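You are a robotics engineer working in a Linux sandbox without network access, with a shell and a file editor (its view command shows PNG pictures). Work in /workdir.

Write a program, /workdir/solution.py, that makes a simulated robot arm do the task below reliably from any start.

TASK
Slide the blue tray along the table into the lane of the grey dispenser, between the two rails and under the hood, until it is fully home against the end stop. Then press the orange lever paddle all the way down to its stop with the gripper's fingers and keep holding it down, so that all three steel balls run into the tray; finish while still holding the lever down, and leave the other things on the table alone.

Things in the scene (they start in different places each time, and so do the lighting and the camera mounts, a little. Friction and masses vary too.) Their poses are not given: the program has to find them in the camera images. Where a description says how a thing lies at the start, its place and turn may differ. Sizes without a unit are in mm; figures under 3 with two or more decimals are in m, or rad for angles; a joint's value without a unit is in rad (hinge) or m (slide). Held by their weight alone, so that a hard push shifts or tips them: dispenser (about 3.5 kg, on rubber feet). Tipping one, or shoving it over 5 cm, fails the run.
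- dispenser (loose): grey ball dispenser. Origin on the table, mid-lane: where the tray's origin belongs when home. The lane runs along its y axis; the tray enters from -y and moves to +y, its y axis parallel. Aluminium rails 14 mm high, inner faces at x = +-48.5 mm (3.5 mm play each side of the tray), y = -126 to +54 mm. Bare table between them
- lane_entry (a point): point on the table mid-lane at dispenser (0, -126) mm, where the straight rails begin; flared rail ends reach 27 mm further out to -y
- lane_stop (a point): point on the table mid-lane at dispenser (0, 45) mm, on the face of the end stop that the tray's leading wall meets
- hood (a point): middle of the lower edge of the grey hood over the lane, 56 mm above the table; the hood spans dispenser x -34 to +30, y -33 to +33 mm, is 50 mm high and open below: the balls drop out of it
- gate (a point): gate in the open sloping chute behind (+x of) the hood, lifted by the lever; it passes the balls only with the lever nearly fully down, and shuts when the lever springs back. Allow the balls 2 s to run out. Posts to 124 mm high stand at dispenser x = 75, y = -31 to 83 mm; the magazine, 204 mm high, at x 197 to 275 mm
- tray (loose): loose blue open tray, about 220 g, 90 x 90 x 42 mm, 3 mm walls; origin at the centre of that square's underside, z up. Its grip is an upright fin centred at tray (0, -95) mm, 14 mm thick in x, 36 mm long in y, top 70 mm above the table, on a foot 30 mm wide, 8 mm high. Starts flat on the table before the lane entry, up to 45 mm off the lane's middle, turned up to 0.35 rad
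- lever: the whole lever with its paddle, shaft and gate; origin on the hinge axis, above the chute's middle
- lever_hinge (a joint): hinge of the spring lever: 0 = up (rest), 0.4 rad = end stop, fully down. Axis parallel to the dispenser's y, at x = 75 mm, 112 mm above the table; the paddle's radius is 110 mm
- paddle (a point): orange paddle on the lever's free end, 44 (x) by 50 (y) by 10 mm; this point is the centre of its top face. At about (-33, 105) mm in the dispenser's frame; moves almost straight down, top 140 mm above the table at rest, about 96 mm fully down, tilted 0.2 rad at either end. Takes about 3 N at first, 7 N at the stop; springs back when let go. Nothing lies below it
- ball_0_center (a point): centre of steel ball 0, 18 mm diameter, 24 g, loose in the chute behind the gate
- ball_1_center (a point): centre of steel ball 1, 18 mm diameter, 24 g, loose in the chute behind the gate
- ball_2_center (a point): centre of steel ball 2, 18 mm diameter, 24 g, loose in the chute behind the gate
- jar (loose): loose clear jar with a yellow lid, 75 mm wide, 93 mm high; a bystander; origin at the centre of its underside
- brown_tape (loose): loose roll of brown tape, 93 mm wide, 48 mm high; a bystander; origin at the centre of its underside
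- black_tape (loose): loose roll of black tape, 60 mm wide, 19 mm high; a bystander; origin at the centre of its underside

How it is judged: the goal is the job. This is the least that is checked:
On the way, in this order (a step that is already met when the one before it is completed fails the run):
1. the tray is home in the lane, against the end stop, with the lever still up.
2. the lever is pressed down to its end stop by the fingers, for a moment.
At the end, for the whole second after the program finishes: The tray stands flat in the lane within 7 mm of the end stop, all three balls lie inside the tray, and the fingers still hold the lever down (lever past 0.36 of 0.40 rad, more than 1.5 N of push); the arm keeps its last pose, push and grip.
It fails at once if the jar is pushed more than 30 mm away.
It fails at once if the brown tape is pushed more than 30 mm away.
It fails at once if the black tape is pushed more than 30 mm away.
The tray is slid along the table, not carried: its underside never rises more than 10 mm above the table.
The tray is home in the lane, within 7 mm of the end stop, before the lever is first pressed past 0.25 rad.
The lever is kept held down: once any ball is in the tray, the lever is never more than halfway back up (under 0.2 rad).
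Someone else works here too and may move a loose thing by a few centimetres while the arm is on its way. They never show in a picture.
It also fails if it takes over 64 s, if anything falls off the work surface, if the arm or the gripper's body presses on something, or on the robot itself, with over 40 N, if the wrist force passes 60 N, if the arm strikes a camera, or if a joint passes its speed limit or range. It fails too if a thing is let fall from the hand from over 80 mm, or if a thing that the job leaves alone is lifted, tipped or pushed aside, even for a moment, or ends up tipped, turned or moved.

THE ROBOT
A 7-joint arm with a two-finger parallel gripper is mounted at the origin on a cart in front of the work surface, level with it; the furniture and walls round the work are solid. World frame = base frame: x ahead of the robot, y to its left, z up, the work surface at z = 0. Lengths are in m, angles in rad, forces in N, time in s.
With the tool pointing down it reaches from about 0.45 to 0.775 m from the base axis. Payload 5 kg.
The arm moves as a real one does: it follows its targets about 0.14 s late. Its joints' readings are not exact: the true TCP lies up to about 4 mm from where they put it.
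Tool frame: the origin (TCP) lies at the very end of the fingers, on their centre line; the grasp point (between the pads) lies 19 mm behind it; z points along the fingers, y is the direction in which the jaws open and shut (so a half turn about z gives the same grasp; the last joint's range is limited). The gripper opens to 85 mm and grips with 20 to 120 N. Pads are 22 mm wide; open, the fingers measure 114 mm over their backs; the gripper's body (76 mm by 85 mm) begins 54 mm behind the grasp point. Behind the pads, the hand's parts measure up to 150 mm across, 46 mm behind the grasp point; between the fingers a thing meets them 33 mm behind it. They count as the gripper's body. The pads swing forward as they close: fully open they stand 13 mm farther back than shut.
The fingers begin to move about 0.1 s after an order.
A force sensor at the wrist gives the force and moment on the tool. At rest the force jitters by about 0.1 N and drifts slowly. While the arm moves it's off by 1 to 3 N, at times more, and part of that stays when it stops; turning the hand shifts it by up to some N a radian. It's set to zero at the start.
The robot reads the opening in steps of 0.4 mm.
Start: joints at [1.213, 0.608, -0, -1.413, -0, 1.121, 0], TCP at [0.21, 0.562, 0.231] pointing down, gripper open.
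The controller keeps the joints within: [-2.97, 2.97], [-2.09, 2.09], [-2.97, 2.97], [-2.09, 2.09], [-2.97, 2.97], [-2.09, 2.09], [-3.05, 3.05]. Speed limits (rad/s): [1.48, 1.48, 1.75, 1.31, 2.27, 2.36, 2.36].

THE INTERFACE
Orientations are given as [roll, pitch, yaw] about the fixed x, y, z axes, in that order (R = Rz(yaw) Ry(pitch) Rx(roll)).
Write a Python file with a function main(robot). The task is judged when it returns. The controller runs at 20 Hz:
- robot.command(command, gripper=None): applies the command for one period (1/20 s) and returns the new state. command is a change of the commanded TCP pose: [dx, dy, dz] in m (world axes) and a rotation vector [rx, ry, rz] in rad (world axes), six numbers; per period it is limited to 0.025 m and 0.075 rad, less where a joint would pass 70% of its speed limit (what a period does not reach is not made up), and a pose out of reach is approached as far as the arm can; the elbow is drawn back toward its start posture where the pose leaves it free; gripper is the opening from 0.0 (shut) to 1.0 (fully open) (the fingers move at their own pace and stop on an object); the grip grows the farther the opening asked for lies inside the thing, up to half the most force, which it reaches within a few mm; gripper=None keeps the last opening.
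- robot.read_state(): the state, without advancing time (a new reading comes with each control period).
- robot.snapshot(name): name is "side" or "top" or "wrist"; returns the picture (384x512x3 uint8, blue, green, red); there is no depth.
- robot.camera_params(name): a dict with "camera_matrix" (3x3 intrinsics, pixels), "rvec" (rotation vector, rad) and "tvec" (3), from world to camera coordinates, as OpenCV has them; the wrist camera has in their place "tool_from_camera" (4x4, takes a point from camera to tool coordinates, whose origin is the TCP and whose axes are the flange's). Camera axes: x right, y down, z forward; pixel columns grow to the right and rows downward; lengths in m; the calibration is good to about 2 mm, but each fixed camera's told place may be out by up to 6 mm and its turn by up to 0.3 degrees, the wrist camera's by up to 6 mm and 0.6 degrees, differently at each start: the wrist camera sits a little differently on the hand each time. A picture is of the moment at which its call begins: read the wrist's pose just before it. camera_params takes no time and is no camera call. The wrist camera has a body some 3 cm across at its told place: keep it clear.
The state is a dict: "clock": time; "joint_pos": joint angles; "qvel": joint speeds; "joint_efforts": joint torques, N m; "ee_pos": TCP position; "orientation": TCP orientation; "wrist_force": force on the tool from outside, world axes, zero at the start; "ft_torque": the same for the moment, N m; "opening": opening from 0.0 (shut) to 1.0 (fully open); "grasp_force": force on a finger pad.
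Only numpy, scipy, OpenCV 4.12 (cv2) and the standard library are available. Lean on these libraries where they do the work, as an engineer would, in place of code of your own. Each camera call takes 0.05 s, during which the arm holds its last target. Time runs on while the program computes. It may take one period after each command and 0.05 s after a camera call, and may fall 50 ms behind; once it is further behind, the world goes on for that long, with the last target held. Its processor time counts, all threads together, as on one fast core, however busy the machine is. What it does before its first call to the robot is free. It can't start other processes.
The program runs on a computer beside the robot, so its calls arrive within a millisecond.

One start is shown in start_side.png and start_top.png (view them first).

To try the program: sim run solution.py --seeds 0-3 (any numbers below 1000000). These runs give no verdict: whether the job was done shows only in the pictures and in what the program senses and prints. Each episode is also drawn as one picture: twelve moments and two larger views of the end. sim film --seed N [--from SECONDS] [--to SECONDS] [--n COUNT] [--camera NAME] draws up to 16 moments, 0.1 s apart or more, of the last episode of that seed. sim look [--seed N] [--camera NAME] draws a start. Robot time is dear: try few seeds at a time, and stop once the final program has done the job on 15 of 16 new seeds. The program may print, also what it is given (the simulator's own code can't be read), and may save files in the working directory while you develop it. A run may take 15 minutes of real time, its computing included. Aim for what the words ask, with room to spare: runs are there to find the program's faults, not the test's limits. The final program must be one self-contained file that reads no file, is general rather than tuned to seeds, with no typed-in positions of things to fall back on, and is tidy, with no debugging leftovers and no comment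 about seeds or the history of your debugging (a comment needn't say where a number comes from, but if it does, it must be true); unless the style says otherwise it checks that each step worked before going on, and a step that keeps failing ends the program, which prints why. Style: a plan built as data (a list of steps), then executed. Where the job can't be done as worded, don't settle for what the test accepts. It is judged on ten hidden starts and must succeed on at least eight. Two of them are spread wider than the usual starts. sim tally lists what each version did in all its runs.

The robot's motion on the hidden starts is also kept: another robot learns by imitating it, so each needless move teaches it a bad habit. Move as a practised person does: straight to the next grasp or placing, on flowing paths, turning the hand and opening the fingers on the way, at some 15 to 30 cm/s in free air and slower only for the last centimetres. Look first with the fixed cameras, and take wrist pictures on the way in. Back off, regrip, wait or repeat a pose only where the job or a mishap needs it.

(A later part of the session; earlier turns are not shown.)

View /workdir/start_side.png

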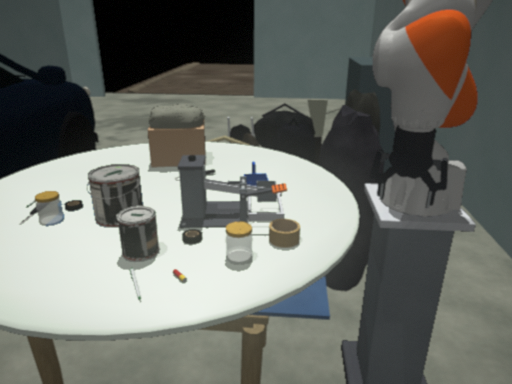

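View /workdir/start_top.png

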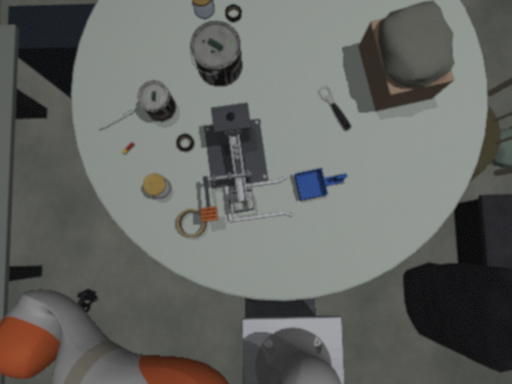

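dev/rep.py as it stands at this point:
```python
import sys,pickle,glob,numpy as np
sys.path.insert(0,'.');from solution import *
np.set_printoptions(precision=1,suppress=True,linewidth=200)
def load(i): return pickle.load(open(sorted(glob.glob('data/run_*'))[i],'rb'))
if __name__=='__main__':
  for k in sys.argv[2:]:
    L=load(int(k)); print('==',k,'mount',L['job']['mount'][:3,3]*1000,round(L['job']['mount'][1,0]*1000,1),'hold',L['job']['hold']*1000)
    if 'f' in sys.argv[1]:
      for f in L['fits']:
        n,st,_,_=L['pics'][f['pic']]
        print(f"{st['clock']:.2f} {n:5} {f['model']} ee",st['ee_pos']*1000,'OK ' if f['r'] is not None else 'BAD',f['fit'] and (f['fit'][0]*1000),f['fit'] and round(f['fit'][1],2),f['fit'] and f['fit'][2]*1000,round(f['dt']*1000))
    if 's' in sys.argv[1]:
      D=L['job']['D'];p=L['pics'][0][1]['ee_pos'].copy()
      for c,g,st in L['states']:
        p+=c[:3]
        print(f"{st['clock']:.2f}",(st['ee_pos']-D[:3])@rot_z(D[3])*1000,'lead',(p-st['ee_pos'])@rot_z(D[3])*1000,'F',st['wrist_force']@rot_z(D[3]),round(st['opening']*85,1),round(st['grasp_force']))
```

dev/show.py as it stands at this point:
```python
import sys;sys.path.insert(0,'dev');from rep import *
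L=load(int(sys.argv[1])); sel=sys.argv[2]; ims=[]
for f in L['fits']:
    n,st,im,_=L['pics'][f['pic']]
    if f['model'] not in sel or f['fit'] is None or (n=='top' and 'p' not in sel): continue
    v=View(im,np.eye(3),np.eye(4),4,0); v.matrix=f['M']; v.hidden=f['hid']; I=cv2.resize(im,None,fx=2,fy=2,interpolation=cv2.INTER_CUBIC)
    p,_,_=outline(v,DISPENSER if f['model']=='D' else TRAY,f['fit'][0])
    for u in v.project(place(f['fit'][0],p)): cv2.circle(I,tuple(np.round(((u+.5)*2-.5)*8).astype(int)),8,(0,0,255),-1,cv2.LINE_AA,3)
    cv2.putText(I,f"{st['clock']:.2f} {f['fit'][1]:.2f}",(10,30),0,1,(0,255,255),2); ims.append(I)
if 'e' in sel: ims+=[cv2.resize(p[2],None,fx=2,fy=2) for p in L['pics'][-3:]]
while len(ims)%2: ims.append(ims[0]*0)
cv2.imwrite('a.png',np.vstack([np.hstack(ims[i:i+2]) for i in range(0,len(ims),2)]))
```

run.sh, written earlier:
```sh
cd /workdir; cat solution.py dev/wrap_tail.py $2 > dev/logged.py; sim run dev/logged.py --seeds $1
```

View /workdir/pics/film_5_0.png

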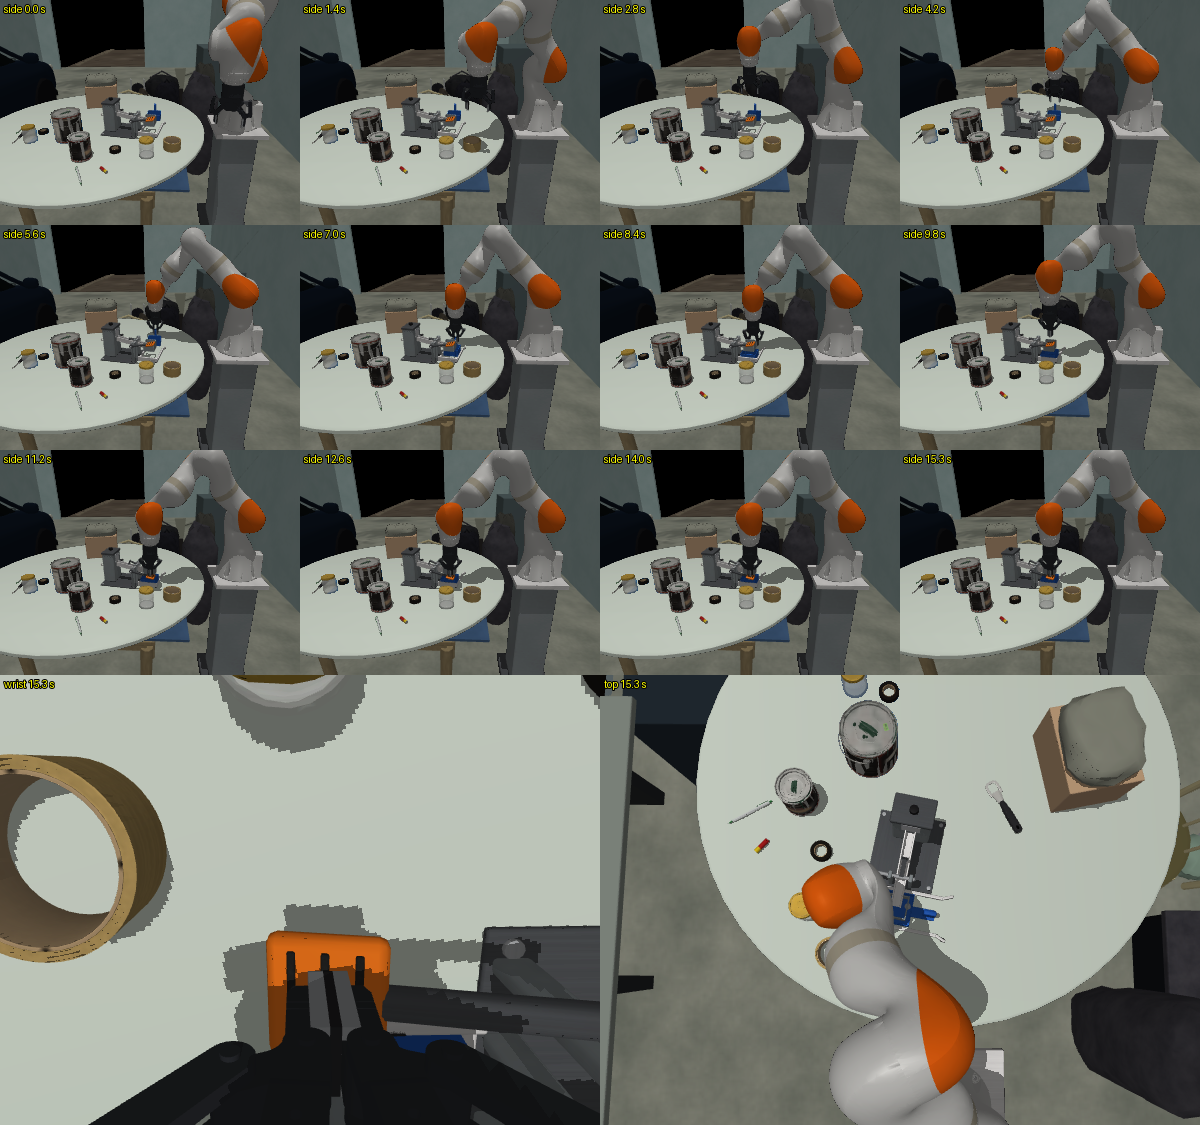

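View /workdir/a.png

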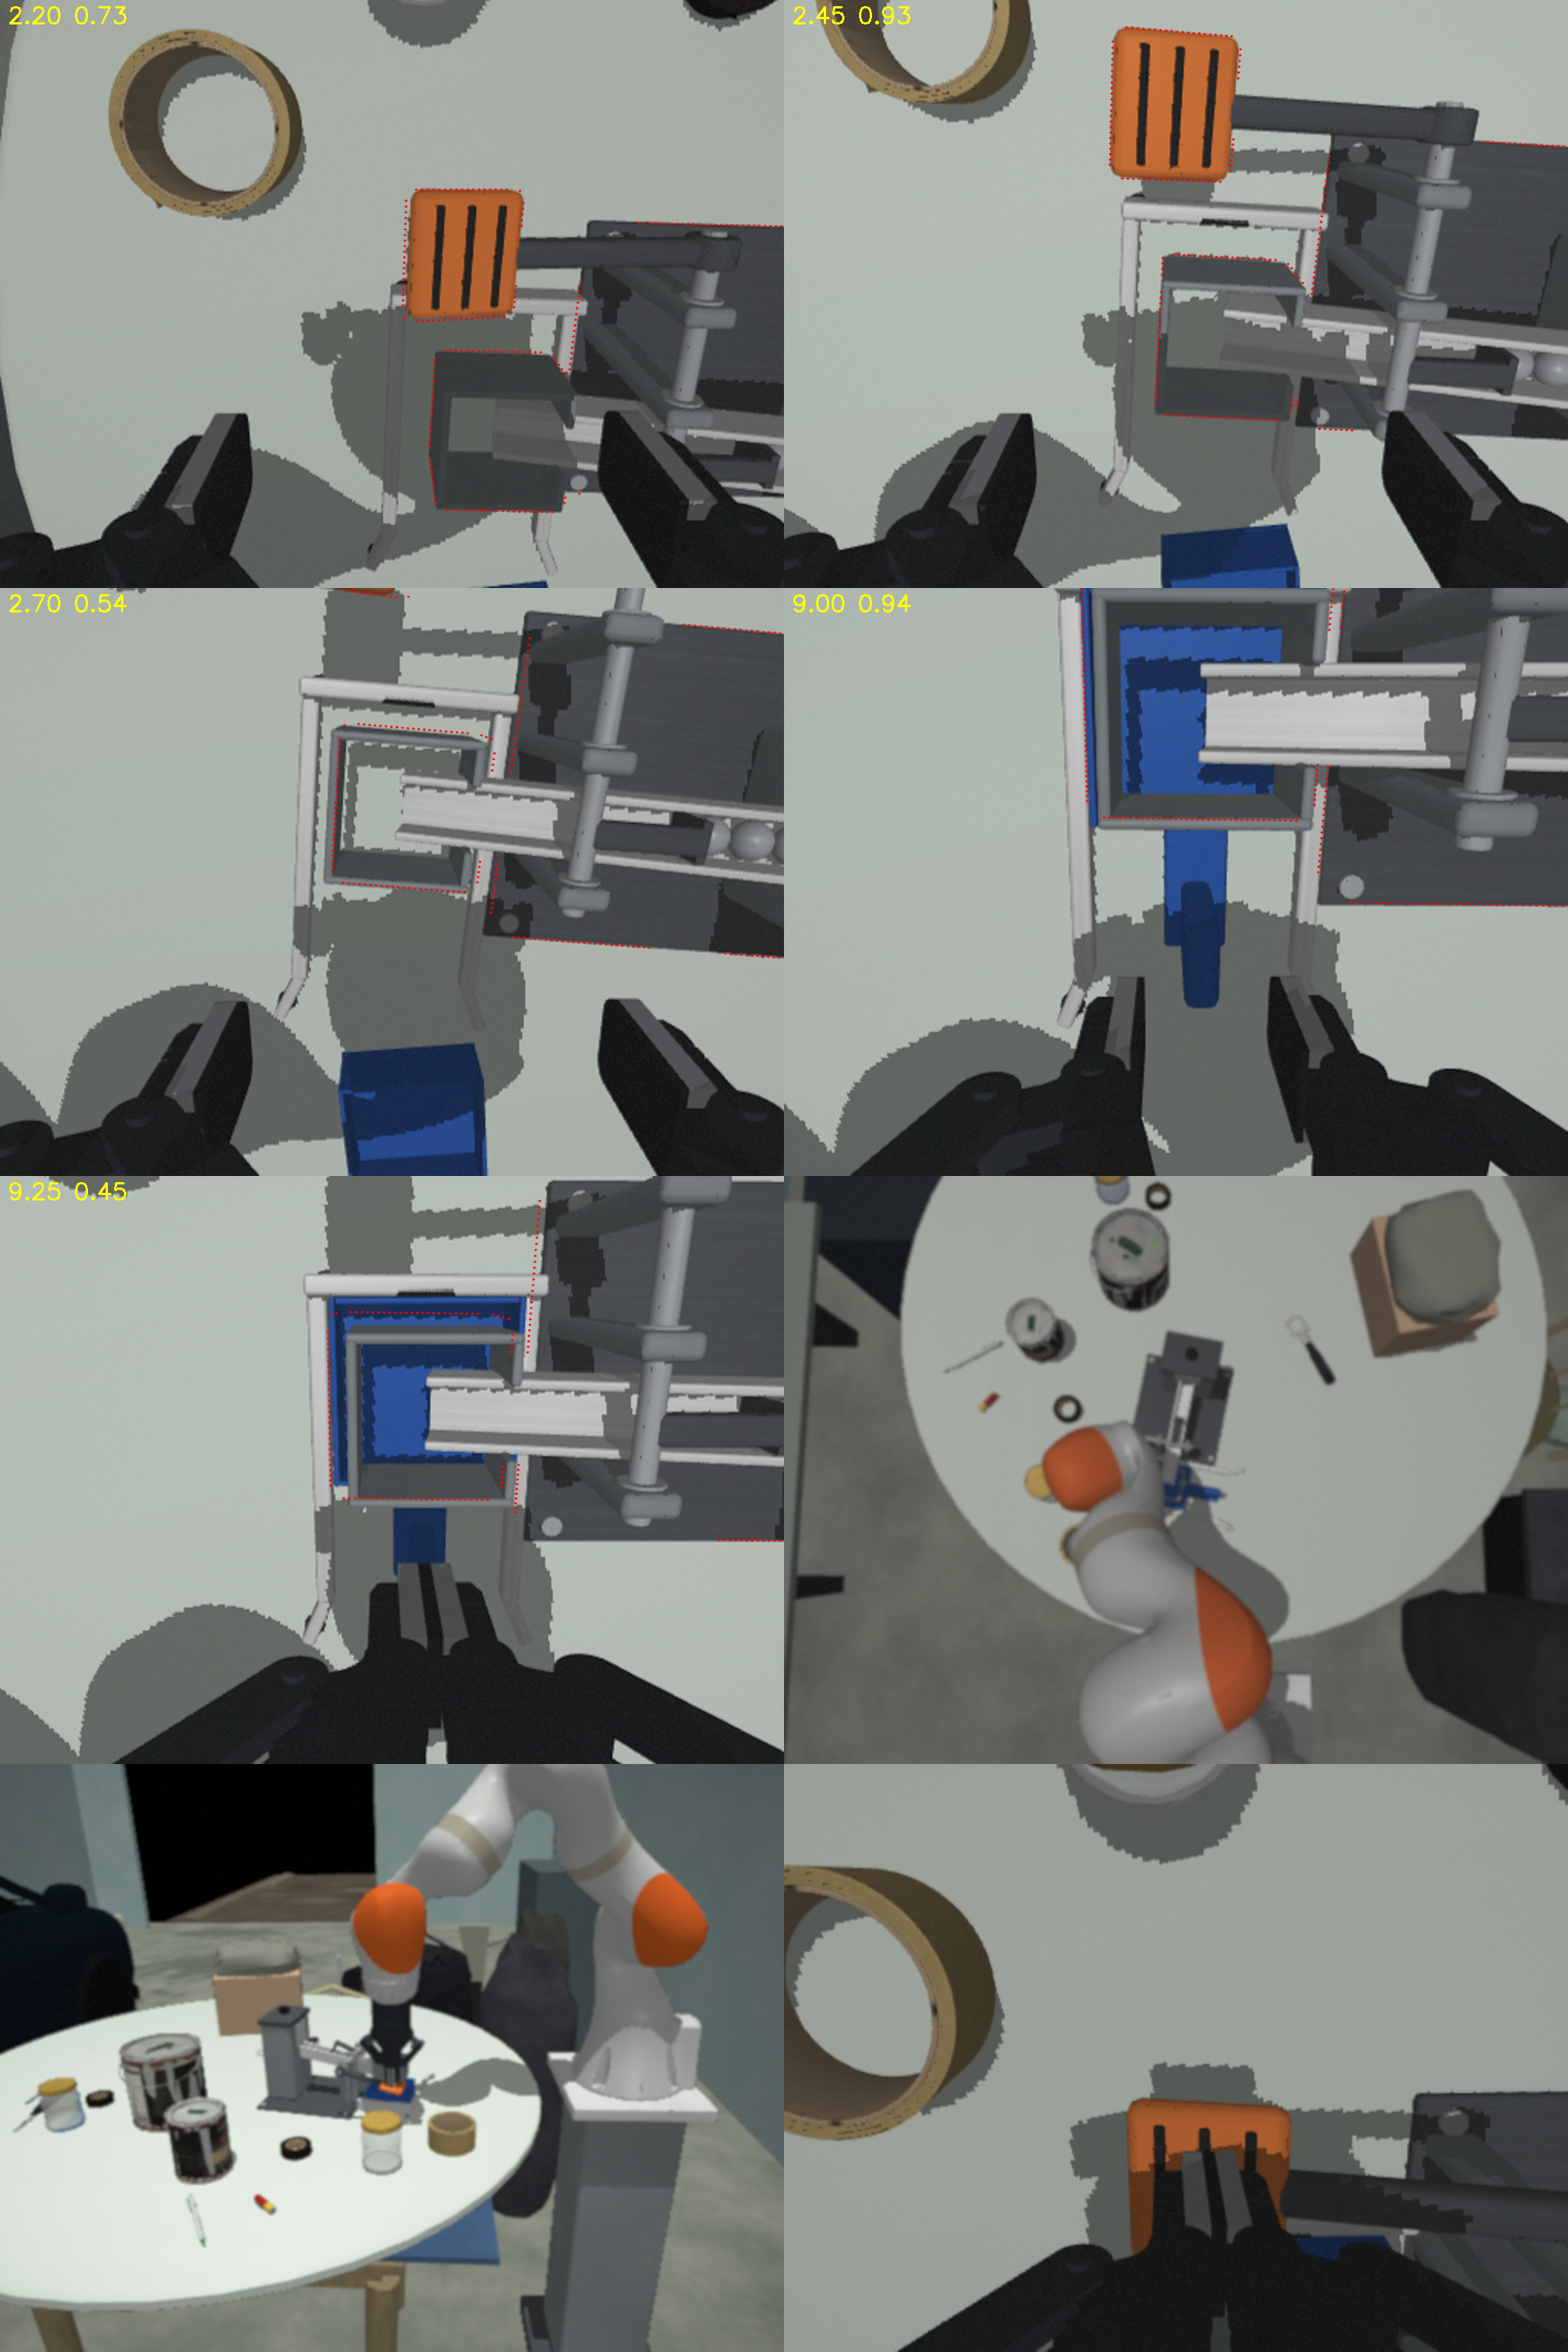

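```bash
cd /workdir; bash dev/run.sh 1-4; python3 dev/rep.py f -4 -3 -2 -1; cat > dev/chroma.py <<'E'
import sys;sys.path.insert(0,'dev');from rep import *
rows=[]
for k in range(-4,0):
    L=load(k);D=L['slide']['D'] if 'slide' in L else L['job']['D']
    P=[p for p in L['pics'][2:9] if p[0]=='wrist']
    p=min(P,key=lambda p:abs(((p[1]['ee_pos']-D[:3])@rot_z(D[3]))[1]+.06))
    im=p[2];b,g,r=cv2.split(cv2.GaussianBlur(im.astype(np.float32),(0,0),.8))
    c=(r+b-2*g)/(r+g+b+10);c-=np.median(c[:200,:150])
    c2=(r-g)/(r+g+6);c2-=np.median(c2[:200,:150])
    rows.append(np.hstack([im]+[cv2.cvtColor(np.clip(x*3000+60,0,255).astype(np.uint8),cv2.COLOR_GRAY2BGR) for x in (c,c2*1.5)]))
cv2.imwrite('a.png',np.vstack(rows))
E
python3 dev/chroma.py
```

View /workdir/a.png

```text
seed 1: ran (15.37 s, 0.07 s of it while the program computed)
  peaks (forces smoothed over 0.04 s; joint_speed as a share of its limit): {'wrist_N': 28.6, 'joint_speed': 0.42}
  printed:
    /workdir/data/run_1799214747032498071.pkl [('survey', 0.0), ('reach_fin', 0.0), ('grip_fin', 4.82), ('slide_home', 5.27), ('let_go', 8.07), ('reach_paddle', 8.27), ('press_lever', 9.92), ('hold_lever', 11.42)]
seed 2: stopped at 5.70 s: the program stopped with an error, or used up its computing time (5.7 s)
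  peaks (forces smoothed over 0.04 s; joint_speed as a share of its limit): {'wrist_N': 4.97, 'joint_speed': 0.36}
  printed:
    Traceback (most recent call last):
      File "/workdir/dev/logged.py", line 668, in main
        try: _main(w)
             ~~~~~^^^
      File "/workdir/dev/logged.py", line 638, in main
        step()
        ~~~~^^
      File "/workdir/dev/logged.py", line 662, in g
        return f(self,*a,**k)
      File "/workdir/dev/logged.py", line 554, in grip_fin
        require(seen is not None, "the tray is not seen in the hand")
        ~~~~~~~^^^^^^^^^^^^^^^^^^^^^^^^^^^^^^^^^^^^^^^^^^^^^^^^^^^^^^
      File "/workdir/dev/logged.py", line 438, in require
        raise StepFailed(reason)
    program.StepFailed: the tray is not seen in the hand
    /workdir/data/run_1799214736964059650.pkl [('survey', 0.0), ('reach_fin', 0.0), ('grip_fin', 5.05)]
seed 3: ran (15.6 s)
  peaks (forces smoothed over 0.04 s; joint_speed as a share of its limit): {'wrist_N': 27.77, 'joint_speed': 0.38}
  printed:
    /workdir/data/run_1799214747683900778.pkl [('survey', 0.0), ('reach_fin', 0.0), ('grip_fin', 4.9), ('slide_home', 5.35), ('let_go', 8.3), ('reach_paddle', 8.5), ('press_lever', 10.15), ('hold_lever', 11.65)]
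seed 4: ran (15.35 s)
  peaks (forces smoothed over 0.04 s; joint_speed as a share of its limit): {'wrist_N': 24.72, 'joint_speed': 0.37}
  printed:
    /workdir/data/run_1799214748054079971.pkl [('survey', 0.0), ('reach_fin', 0.0), ('grip_fin', 4.9), ('slide_home', 5.35), ('let_go', 8.05), ('reach_paddle', 8.25), ('press_lever', 9.9), ('hold_lever', 11.4)]
seed 1 drawn, picture: /workdir/pics/film_9_1.png
seed 2 drawn, picture: /workdir/pics/film_9_2.png
seed 3 drawn, picture: /workdir/pics/film_9_3.png
seed 4 drawn, picture: /workdir/pics/film_9_4.png
4 run
== -4 mount [ 5.4 -0.1  0.6] -2.1 hold [  0. -95.  32.   0.]
0.05 top   D ee [210.1 562.  231.3] OK  [ 526.7   77.2   -0.  -167.3] 0.9 [0.5 0.6 0.  3.3] 36
0.05 top   T ee [210.1 562.  231.3] OK  [ 497.4 -155.2   -0.  -479.1] 0.99 [ 0.8  0.8  0.  12.3] 24
2.40 wrist D ee [481.3 153.  216.5] OK  [ 524.7   76.3   -0.  -150.5] 0.73 [0.1 0.2 0.6 1.4] 32
2.65 wrist D ee [493.9  91.9 214. ] OK  [ 524.5   75.9   -0.6 -146.7] 0.72 [0.1 0.1 0.4 1.3] 27
2.90 wrist D ee [496.4  29.6 211.5] BAD [ 521.4   73.8    0.6 -133.6] 0.57 [0.2 0.1 0.7 2. ] 98
2.90 wrist T ee [496.4  29.6 211.5] OK  [ 496.8 -155.1   -1.5 -464.1] 1.0 [0.3 0.7 0.9 7.4] 16
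3.15 wrist T ee [488.9 -32.4 207.9] OK  [ 496.6 -155.6   -1.2 -471. ] 0.86 [0.3 0.5 0.9 4.1] 13
3.40 wrist T ee [479.1 -93.5 198.4] OK  [ 496.2 -156.2   -3.9 -469. ] 0.94 [0.2 0.3 0.6 2.7] 13
3.65 wrist T ee [ 469.1 -151.7  177.9] OK  [ 495.7 -155.6   -4.1 -467.3] 0.99 [0.1 0.2 0.5 2.1] 16
3.90 wrist T ee [ 460.5 -201.1  141.5] OK  [ 495.7 -154.6   -4.2 -468.7] 0.99 [0.1 0.1 0.3 1.5] 23
4.15 wrist T ee [ 455.4 -226.6  102.4] OK  [ 495.5 -153.8   -4.  -468.5] 0.98 [0.1 0.1 0.3 1.3] 24
5.10 top   D ee [ 452.7 -238.6   32.1] OK  [ 526.7   77.3   -0.  -167.5] 0.91 [0.5 0.6 0.  3.3] 29
5.50 wrist T ee [ 452.8 -238.7   32.1] BAD [ 494.1 -157.1   -3.6 -467.5] 0.73 [ 9.  17.9  0.1  1.6] 10
== -3 mount [3.2 4.6 2.1] 0.9 hold [  0.1 -95.3  32.   -0.5]
0.05 top   D ee [210.1 562.  231.3] OK  [420.4 138.6  -0.  179.9] 0.89 [0.5 0.5 0.  3.1] 44
0.05 top   T ee [210.1 562.  231.3] OK  [ 448.5 -108.9   -0.   125.2] 1.0 [ 0.7  0.9  0.  11.8] 24
2.17 wrist D ee [382.6 182.8 215.9] OK  [425.8 133.9  -2.  197.6] 0.9 [0.1 0.1 0.3 1. ] 17
2.42 wrist D ee [399.5 122.9 213.5] OK  [425.6 133.7  -1.5 196.2] 0.9 [0.1 0.1 0.3 1.1] 22
2.67 wrist D ee [413.3  62.2 210.9] OK  [425.6 133.   -2.3 190.8] 0.96 [0.1 0.1 0.5 1.4] 21
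2.92 wrist T ee [424.6   1.  206.9] OK  [ 455.1 -114.8   -1.7  124. ] 1.0 [0.2 0.5 0.8 3.3] 14
3.17 wrist T ee [436.9 -60.6 196.4] OK  [ 454.6 -115.1   -2.8  126.1] 1.0 [0.1 0.3 0.5 2.2] 19
3.42 wrist T ee [ 450.6 -121.3  175.1] OK  [ 454.2 -114.9   -3.5  124.8] 1.0 [0.1 0.2 0.4 1.9] 19
3.67 wrist T ee [ 460.  -170.9  138.2] OK  [ 454.  -114.6   -3.9  125. ] 1.0 [0.1 0.1 0.3 1.4] 19
3.92 wrist T ee [ 463.8 -195.8  100.5] OK  [ 453.8 -114.3   -3.9  125.1] 1.0 [0.1 0.1 0.3 1.2] 12
4.87 top   D ee [ 465.6 -208.5   32.1] OK  [420.4 138.6  -0.  179.7] 0.89 [0.5 0.5 0.  3.1] 26
5.27 wrist T ee [ 465.8 -208.6   32.1] OK  [ 453.6 -114.    -3.8  125.6] 0.97 [0.1 0.1 0.1 1.3] 27
9.02 wrist D ee [437.   61.1 137. ] OK  [425.3 134.2  -0.7 192.4] 0.84 [0.1 0.1 0.4 1.1] 20
9.27 wrist D ee [421.8 101.9 178.4] BAD [421.9 135.2   2.2 193.1] 0.45 [0.1 0.4 0.9 1.6] 111
== -2 mount [0.5 0.5 3.4] 1.2 hold [  0.1 -95.2  32.    2.3]
0.05 top   D ee [210.1 562.  231.3] OK  [457.8  99.   -0.   36. ] 0.99 [0.5 0.5 0.  2.8] 44
0.05 top   T ee [210.1 562.  231.3] OK  [ 428.3 -153.1   -0.  -194.9] 1.0 [ 0.8  0.9  0.  12.3] 28
2.20 wrist D ee [405.  164.6 216.5] OK  [458.  106.3  -2.5  46.6] 0.87 [0.1 0.1 0.4 1.2] 33
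2.45 wrist D ee [416.4 103.3 214.1] OK  [457.9 106.5  -1.7  46.2] 0.88 [0.1 0.1 0.3 1.2] 24
2.70 wrist D ee [421.6  41.1 211.6] OK  [457.6 108.6   0.9  30. ] 0.72 [0.1 0.2 0.5 1.9] 27
2.95 wrist T ee [420.6 -21.3 208.4] OK  [ 430.6 -143.8   -1.6 -199.1] 1.0 [0.2 0.5 0.8 3.3] 20
3.20 wrist T ee [418.3 -80.9 200.2] OK  [ 430.2 -144.2   -2.7 -198. ] 0.99 [0.1 0.3 0.5 2.4] 20
3.45 wrist T ee [ 416.6 -135.5  182.4] OK  [ 430.1 -144.1   -3.2 -198.8] 1.0 [0.1 0.2 0.4 1.9] 15
3.70 wrist T ee [ 414.5 -186.9  150.3] OK  [ 430.1 -143.7   -3.5 -198.9] 1.0 [0.1 0.1 0.3 1.4] 20
3.95 wrist T ee [ 412.5 -219.3  109.3] OK  [ 430.2 -143.3   -3.5 -198.8] 1.0 [0.1 0.1 0.3 1.2] 18
4.20 wrist T ee [ 411.8 -230.6   80.6] OK  [ 430.2 -143.1   -3.6 -198.8] 0.99 [0.1 0.1 0.2 1.1] 19
4.95 top   D ee [ 411.4 -236.2   32.1] OK  [457.7  99.1  -0.   35.8] 0.99 [0.5 0.5 0.  2.8] 21
5.35 wrist T ee [ 411.5 -236.3   32.1] OK  [ 430.4 -142.9   -3.5 -201.1] 0.97 [0.1 0.1 0.1 1.3] 29
9.25 wrist D ee [457.8  33.2 137. ] OK  [456.7 107.6   2.2  46.2] 0.92 [0.1 0.1 0.3 1.2] 28
9.50 wrist D ee [449.   75.8 178.3] BAD [453.4 118.9   1.4   0.3] 0.32 [0.2 0.2 0.9 5.4] 110
== -1 mount [-0.3  0.5 -3.6] 1.6 hold [ -0.  -93.7  32.   -1.9]
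0.05 top   D ee [210.1 562.  231.3] OK  [ 491.3  124.1   -0.  -170.6] 0.96 [0.5 0.5 0.  3. ] 40
0.05 top   T ee [210.1 562.  231.3] OK  [ 457.5 -124.5   -0.  -394.2] 0.97 [ 1.   1.   0.  13.9] 28
2.35 wrist D ee [457.8 156.  215.1] OK  [ 498.7  124.9   -2.4 -149.7] 0.9 [0.1 0.1 0.3 1.1] 32
2.60 wrist D ee [463.4  93.8 212.6] OK  [ 498.3  124.8   -1.2 -151. ] 0.93 [0.1 0.2 0.5 1.5] 26
2.85 wrist T ee [459.2  31.6 209.9] OK  [ 471.7 -126.3   -0.6 -410. ] 0.64 [0.3 0.7 0.9 9.9] 17
3.10 wrist T ee [452.9 -30.  204. ] OK  [ 468.7 -125.5   -1.5 -390.2] 0.85 [0.3 0.4 0.8 3.7] 19
3.35 wrist T ee [450.3 -90.7 190. ] OK  [ 467.2 -125.3   -2.9 -384.1] 0.97 [0.1 0.2 0.5 2.2] 18
3.60 wrist T ee [ 443.  -146.2  163.4] OK  [ 466.9 -125.    -3.6 -384.4] 1.0 [0.1 0.1 0.4 1.7] 12
3.85 wrist T ee [ 436.1 -187.7  122.2] OK  [ 466.7 -124.6   -3.7 -384.4] 1.0 [0.1 0.2 0.3 1.3] 20
4.10 wrist T ee [ 432.9 -203.9   89.9] OK  [ 466.6 -124.4   -3.9 -384.4] 0.99 [0.1 0.1 0.3 1.2] 23
4.95 top   D ee [ 431.  -212.5   32.1] OK  [ 491.3  124.2   -0.  -170.8] 0.96 [0.5 0.5 0.  3. ] 27
5.35 wrist T ee [ 431.1 -212.5   32.1] OK  [ 465.9 -125.5   -3.8 -382.5] 0.73 [0.1 0.3 0.1 1.8] 17
9.00 wrist D ee [484.5  52.9 136.9] OK  [ 497.3  125.6    2.4 -146.4] 0.89 [0.1 0.1 0.4 1.2] 22
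9.25 wrist D ee [483.9  96.2 178.3] OK  [ 498.5  124.6   -1.8 -149.3] 0.67 [0.2 0.2 0.7 1.7] 23
```

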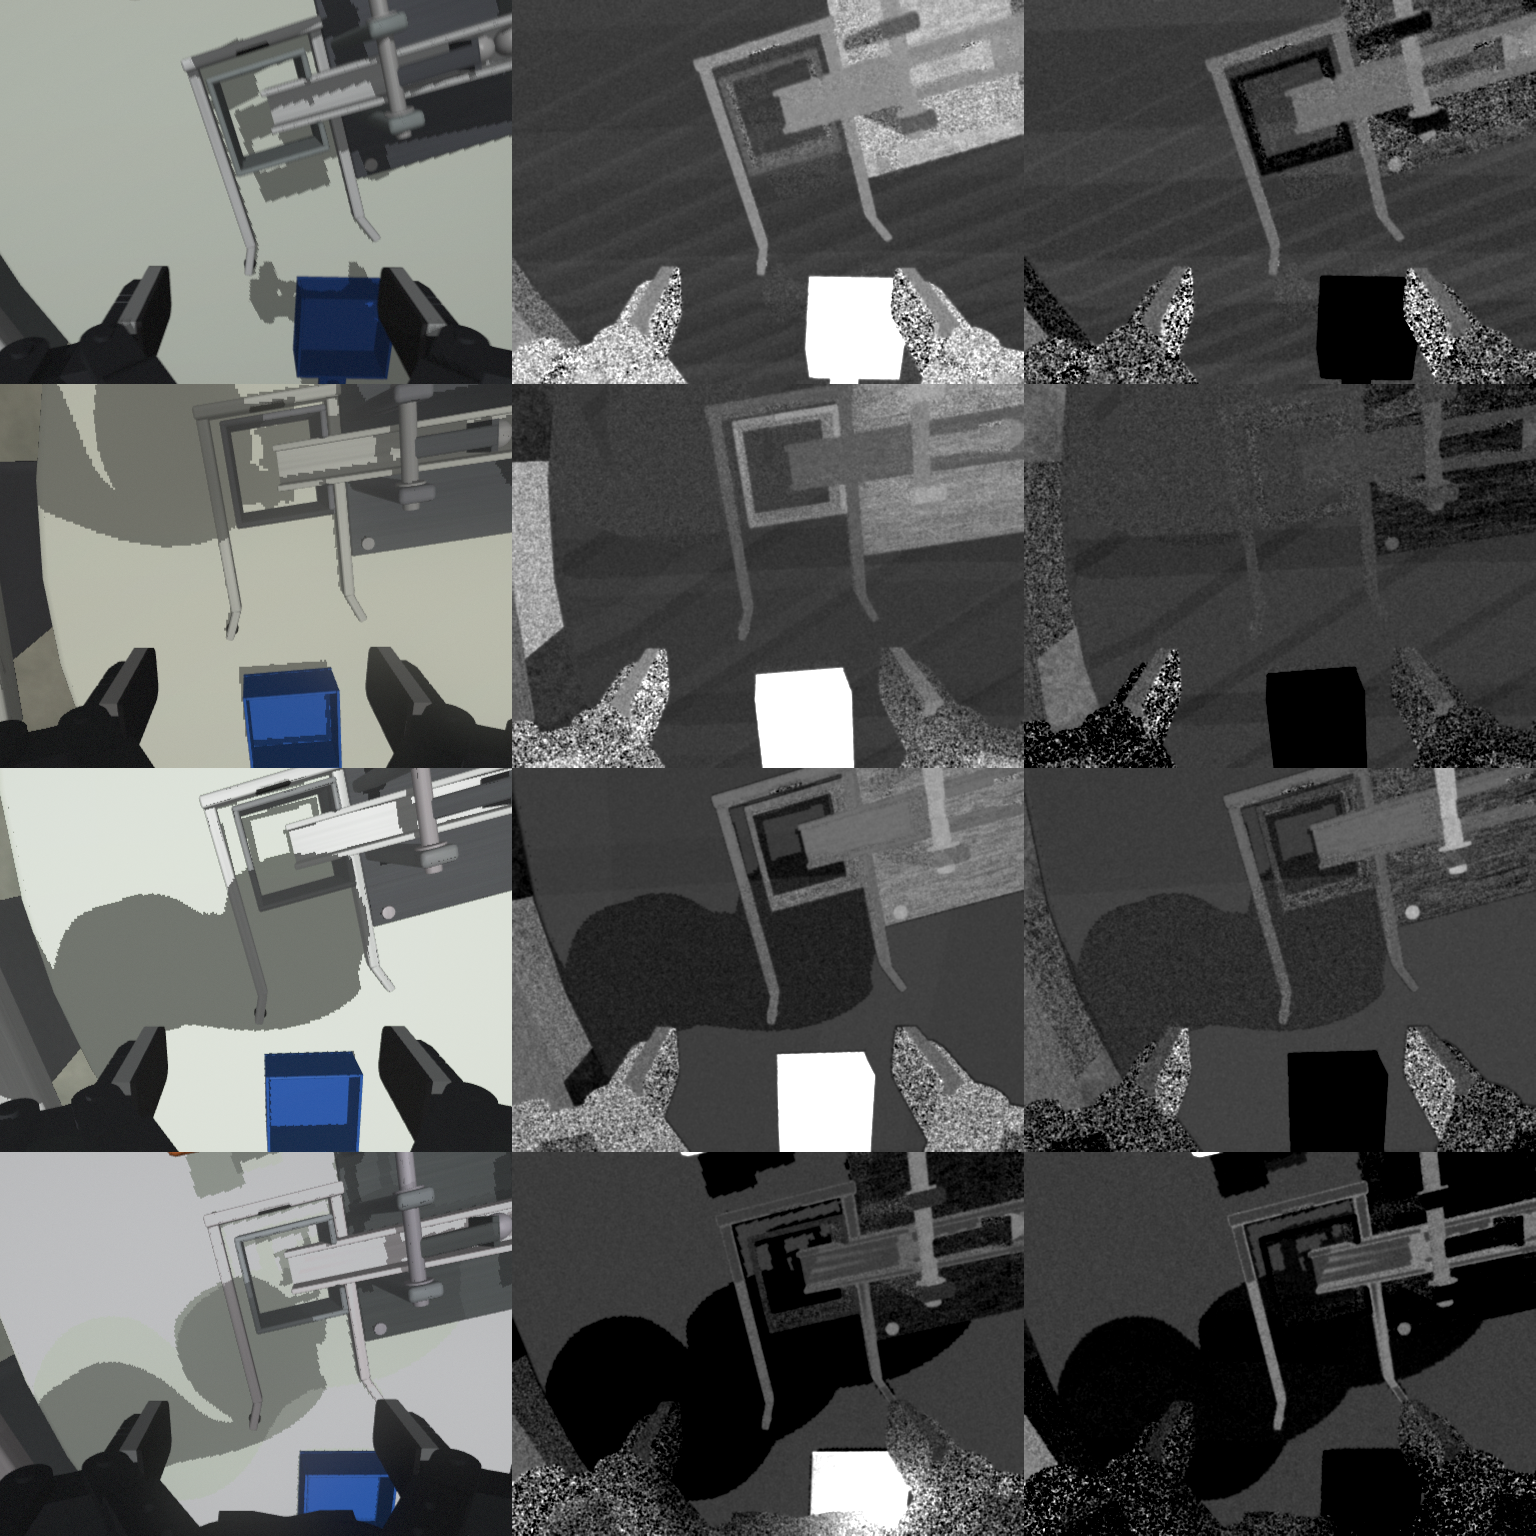

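```bash
cd /workdir; cat > dev/cal.py <<'E'
import sys;sys.path.insert(0,'dev');from rep import *
np.set_printoptions(precision=2)
runs=[]
for k in range(1,6):
    L=load(k);D=(L.get('slide') or L['job'])['D']
    P=[p for p in L['pics'][2:] if p[0]=='wrist' and p[1]['clock']<4.5 and -.16<((p[1]['ee_pos']-D[:3])@rot_z(D[3]))[1]<.17]
    runs.append([D-[0,0,0,.012],L['job']['mount'],P])
o=pickle.load(open('data/multi0.pkl','rb'))
runs[0][2]+=[('wrist',o[i]['state'],o[i]['img'],o[i]['p']) for i in (3,4,5,10,11,12,13,14)]
names='px0 px1 py0 py1 pz lx0 lx1 ly lz ax0 ax1 ay0 ay1 az he'.split()
d0=np.array([60,273,-90,97,10,197,275,54,190,-132,-88,80,130,0,0.])
def model(d):
    px0,px1,py0,py1,pz,lx0,lx1,ly,lz,ax0,ax1,ay0,ay1,az,he=d
    return [(box((-34+he,30-he),(-33+he,33-he),(56+he,106-he)),'dark'),(box((px0,px1),(py0,py1),(2,pz)),'dark'),(box((200,272),(-50,50),(10,182)),None),(box((lx0,lx1),(-ly,ly),(lz-8,lz)),'dark'),(on_lever(box((ax0,ax1),(ay0,ay1),(az-4,az+4))),'orange')]+DISPENSER[5:]
def mk(p,M,e):
    _,s,im,c=p;tool=transform(Rotation.from_euler('xyz',s['orientation']).as_matrix(),s['ee_pos'])
    E=transform(Rotation.from_rotvec(e[3:]).as_matrix(),e[:3])
    v=View(im,c['camera_matrix'],np.linalg.inv(tool@M@c['tool_from_camera']@E),5,0);return v,tool
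x=np.r_[d0/1000,np.zeros(10*len(runs))];nd=len(d0)
for radius in (5,4,3,2,2):
    obs=[];m=model(x[:nd]*1000);J=np.array([np.vstack([c for c,_ in model(d)]) for d in [x[:nd]*1000]])[0]
    for r,(D,M,P) in enumerate(runs):
        y=x[nd+10*r:nd+10*r+10]
        for p in P:
            v,tool=mk(p,M,y[4:])
            for sd in(-1,1): v.hide(box((-15,15),(sd*(42.5*p[1]['opening']-2),sd*75),(-80,2))@tool[:3,:3].T+tool[:3,3])
            for j in (0,1,3,4):
                mm=[(c,col if i==j else None) for i,(c,col) in enumerate(m)]
                pts,n,col=outline(v,mm,D+y[:4])
                if len(pts)<3: continue
                A=np.c_[m[j][0],np.ones(8)];W=np.c_[pts,np.ones(len(pts))]@np.linalg.pinv(A)
                px=v.project(place(D+y[:4],pts));off=np.arange(-radius-1,radius+1.1,.5)
                pr=v.sample(col,px[:,None]+off[:,None]*n[:,None]);dr=np.maximum(pr[:,:-4]-pr[:,4:],0);off=off[2:-2]
                pk=dr.argmax(1);w=dr**2*(abs(off-off[pk,None])<=1.5)+1e-9;e=px+n*((w*off).sum(1)/w.sum(1))[:,None];f=dr.max(1)>.15
                obs.append((r,p,j,W[f],n[f],e[f]))
    def res(x,split=False):
        m=model(x[:nd]*1000);out=[];C={}
        for r,p,j,W,n,e in obs:
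            y=x[nd+10*r:nd+10*r+10]
            if id(p) not in C: C[id(p)]=mk(p,runs[r][1],y[4:])[0]
            g=((C[id(p)].project(place(runs[r][0]+y[:4],W@m[j][0]))-e)*n).sum(1);out.append(np.arctan(g))
        if split:return out
        Y=x[nd:].reshape(-1,10)
        return np.concatenate(out+[(Y[:,2]/.0005),(Y[:,4:7]/.001).ravel(),(Y[:,7:]/.002).ravel(),(x[:nd]-d0/1000)/.002])
    x=least_squares(res,x,method='lm',x_scale='jac',ftol=1e-4).x
    print(radius,np.sqrt(np.mean(res(x)**2)),dict(zip(names,(x[:nd]*1000).round(1).tolist())))
for r,y in enumerate(x[nd:].reshape(-1,10)): print((runs[r][0]+y[:4])*1000,y[4:]*1000)
E
OMP_NUM_THREADS=1 python3 dev/cal.py; python3 dev/show.py 2 T
```

View /workdir/a.png

```text
5 0.5924238423906721 {'px0': 60.5, 'px1': 275.4, 'py0': -91.7, 'py1': 98.8, 'pz': 2.9, 'lx0': 197.3, 'lx1': 274.7, 'ly': 55.0, 'lz': 188.5, 'ax0': -132.3, 'ax1': -89.8, 'ay0': 81.1, 'ay1': 129.6, 'az': 0.7, 'he': 0.3}
4 0.52940086318258 {'px0': 60.6, 'px1': 275.6, 'py0': -91.6, 'py1': 98.8, 'pz': 3.1, 'lx0': 197.4, 'lx1': 275.0, 'ly': 55.3, 'lz': 187.3, 'ax0': -132.3, 'ax1': -89.9, 'ay0': 81.2, 'ay1': 129.7, 'az': 0.6, 'he': 0.3}
3 0.454666152733873 {'px0': 60.6, 'px1': 275.6, 'py0': -91.6, 'py1': 98.8, 'pz': 3.3, 'lx0': 197.4, 'lx1': 275.0, 'ly': 55.3, 'lz': 187.3, 'ax0': -132.3, 'ax1': -89.9, 'ay0': 81.2, 'ay1': 129.7, 'az': 0.8, 'he': 0.3}
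2 0.39822136656763835 {'px0': 60.5, 'px1': 275.6, 'py0': -91.6, 'py1': 98.8, 'pz': 3.3, 'lx0': 197.3, 'lx1': 275.0, 'ly': 55.3, 'lz': 187.4, 'ax0': -132.3, 'ax1': -90.0, 'ay0': 81.2, 'ay1': 129.7, 'az': 0.8, 'he': 0.3}
2 0.39899762664760446 {'px0': 60.5, 'px1': 275.6, 'py0': -91.6, 'py1': 98.8, 'pz': 3.3, 'lx0': 197.3, 'lx1': 275.0, 'ly': 55.3, 'lz': 187.4, 'ax0': -132.3, 'ax1': -90.0, 'ay0': 81.2, 'ay1': 129.7, 'az': 0.8, 'he': 0.3}
[ 541.78  145.82   -0.48 -189.37] [-0.31  0.2  -1.93  1.58  5.39  6.35]
[ 522.52   76.77   -0.45 -162.65] [-0.02  0.42 -1.75  0.72 -5.49  2.77]
[426.88 132.86  -0.47 186.43] [ 1.57  0.65 -1.76  0.62 -0.84  3.71]
[457.98 105.27  -0.4   38.47] [ 0.32  0.44 -1.55 -1.12  0.04  1.68]
[ 497.81  124.2    -0.34 -163.75] [-0.06  0.33 -1.32 -0.67 -1.27  7.16]
```

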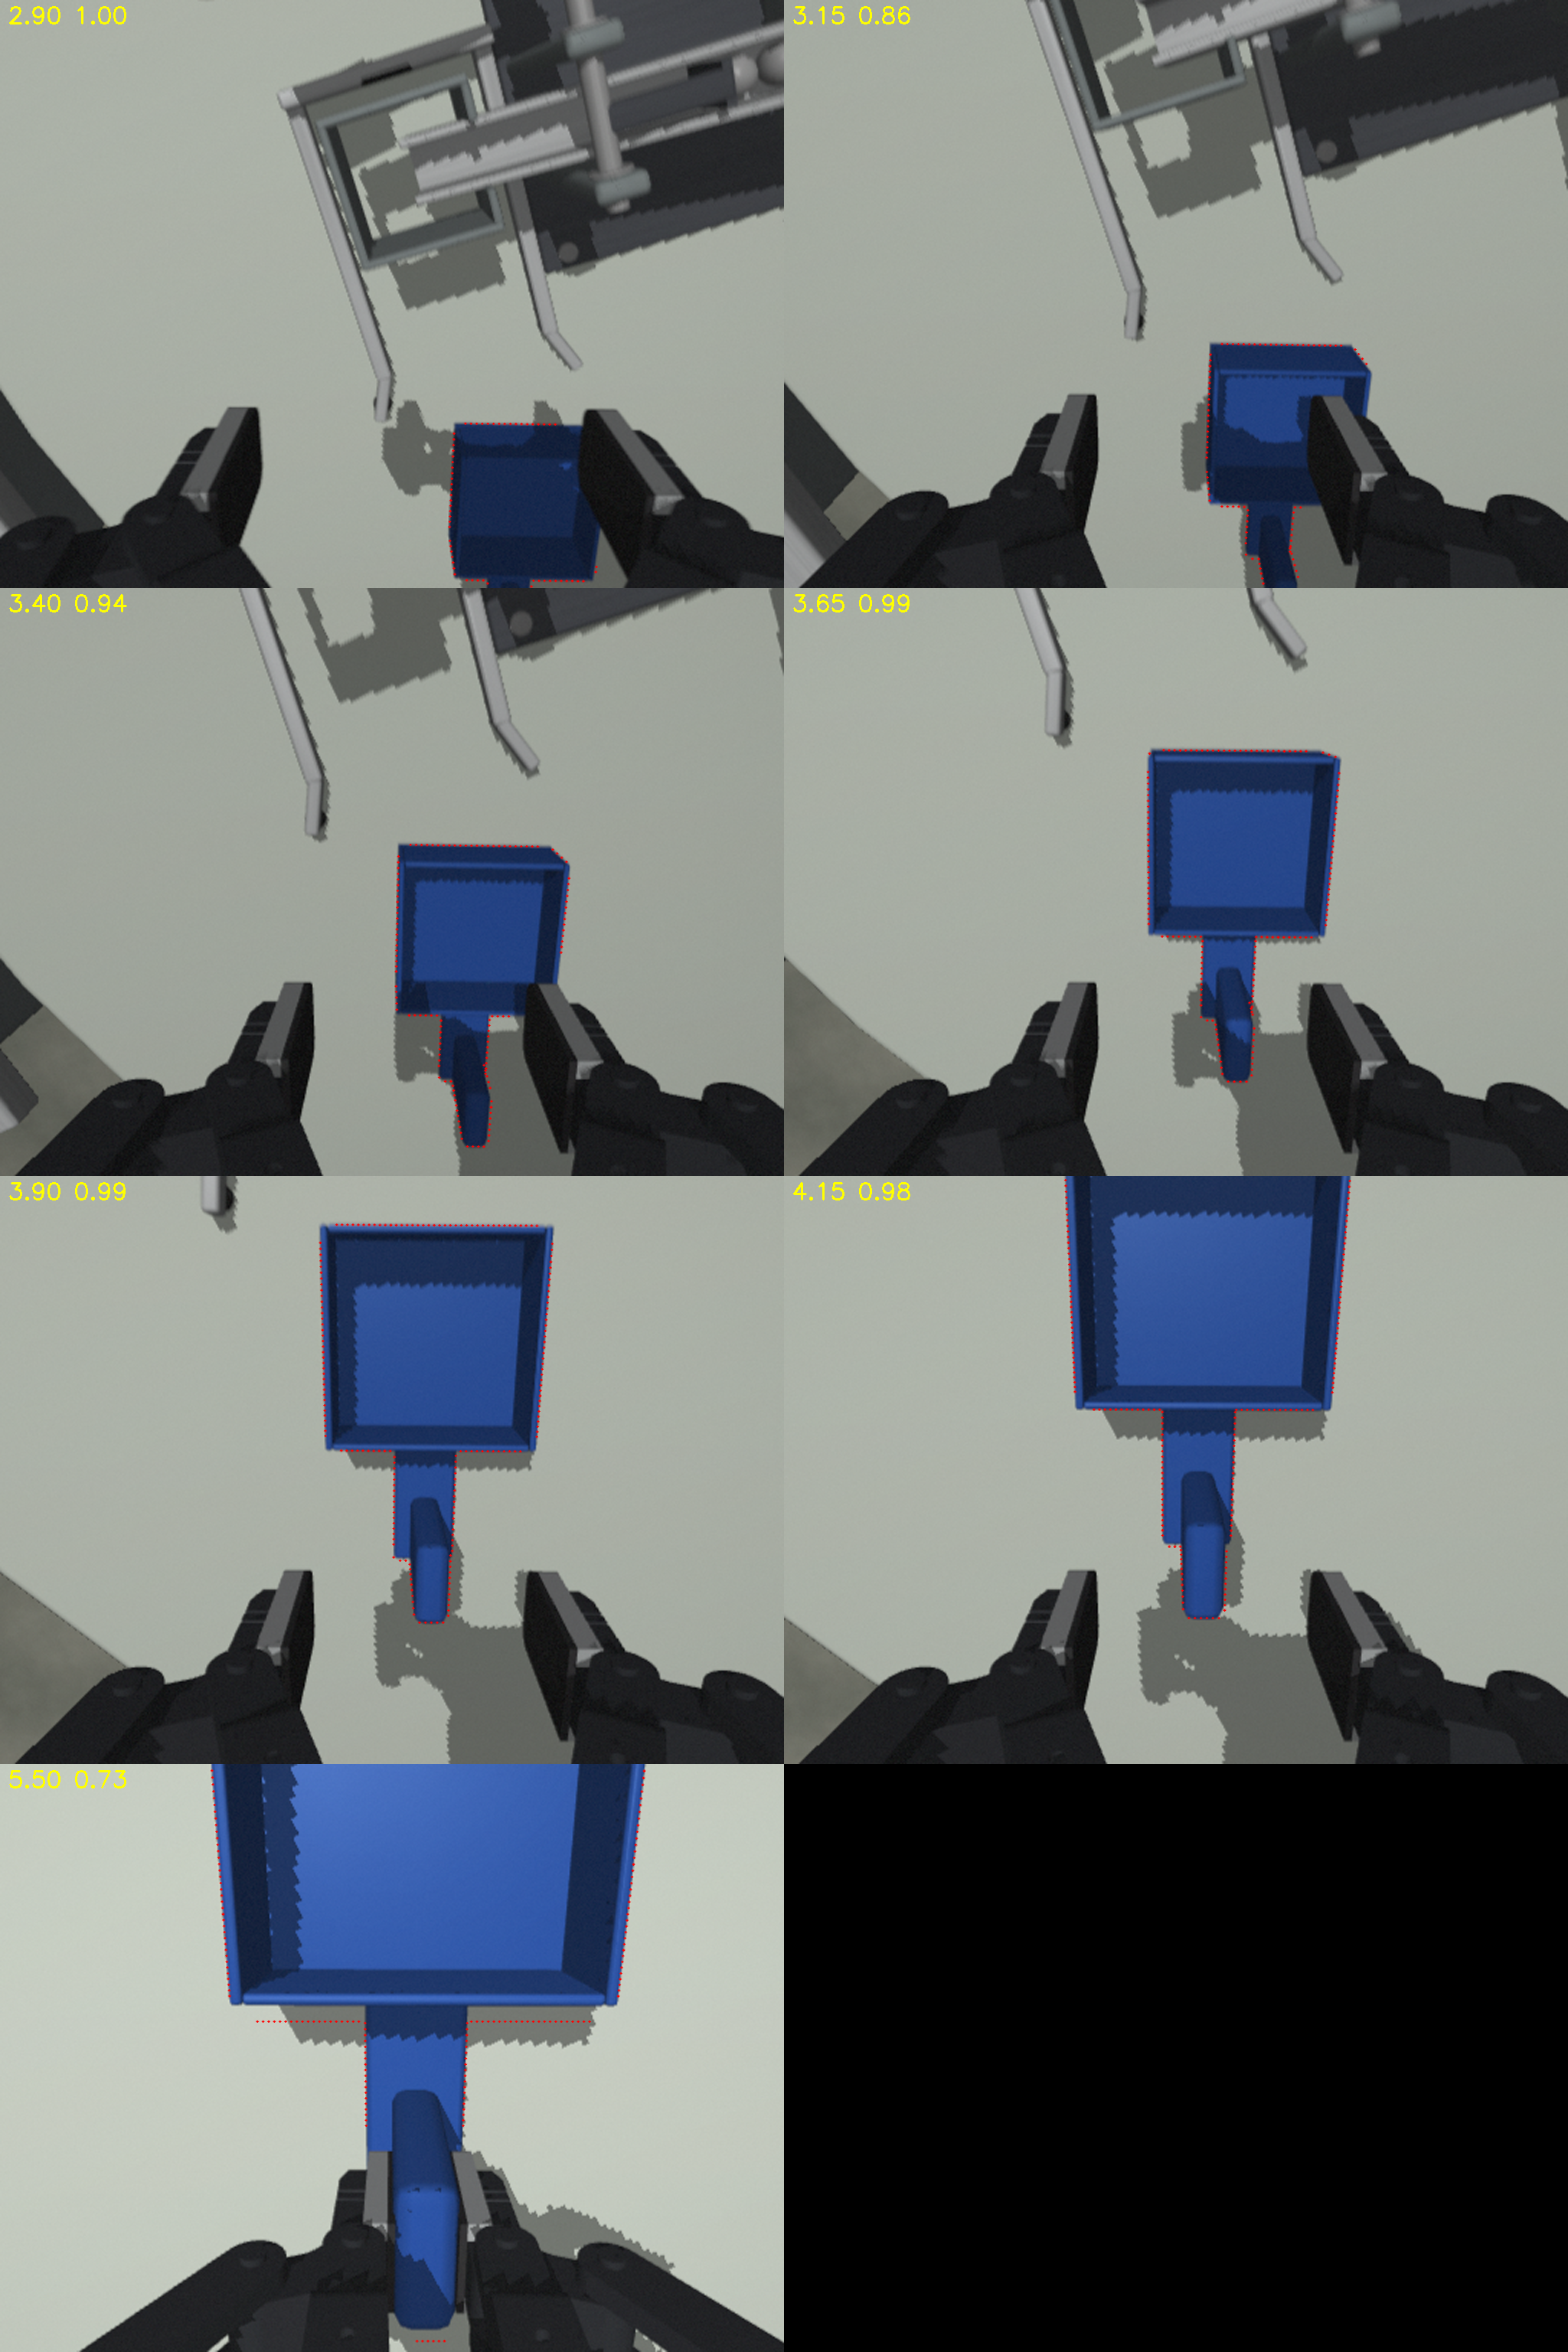

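```bash
cd /workdir; cat > dev/chute.py <<'E'
import sys;sys.path.insert(0,'dev');from rep import *
rows=[]
for k in map(int,sys.argv[1:]):
    L=load(k);D=L['fits'][0]['r'];row=[]
    if L['ev'][-1][0]!='hold_lever':continue
    T=[p for p in L['pics'] if p[0]=='top']
    for n,st,im,c in (T[0],T[-1]):
        v=View(im,c['camera_matrix'],transform(cv2.Rodrigues(c['rvec'])[0],c['tvec']),2,0)
        X,Y=np.meshgrid(np.arange(-60,220,.5),np.arange(-60,60,.5));P=np.stack([X,Y,78+X*.14],-1)/1000
        row.append(cv2.remap(im,v.project(place(D,P)).astype(np.float32),None,cv2.INTER_CUBIC))
    rows.append(np.hstack(row))
cv2.imwrite('a.png',np.vstack(rows))
E
python3 dev/chute.py 1 3 4 5
```

View /workdir/a.png

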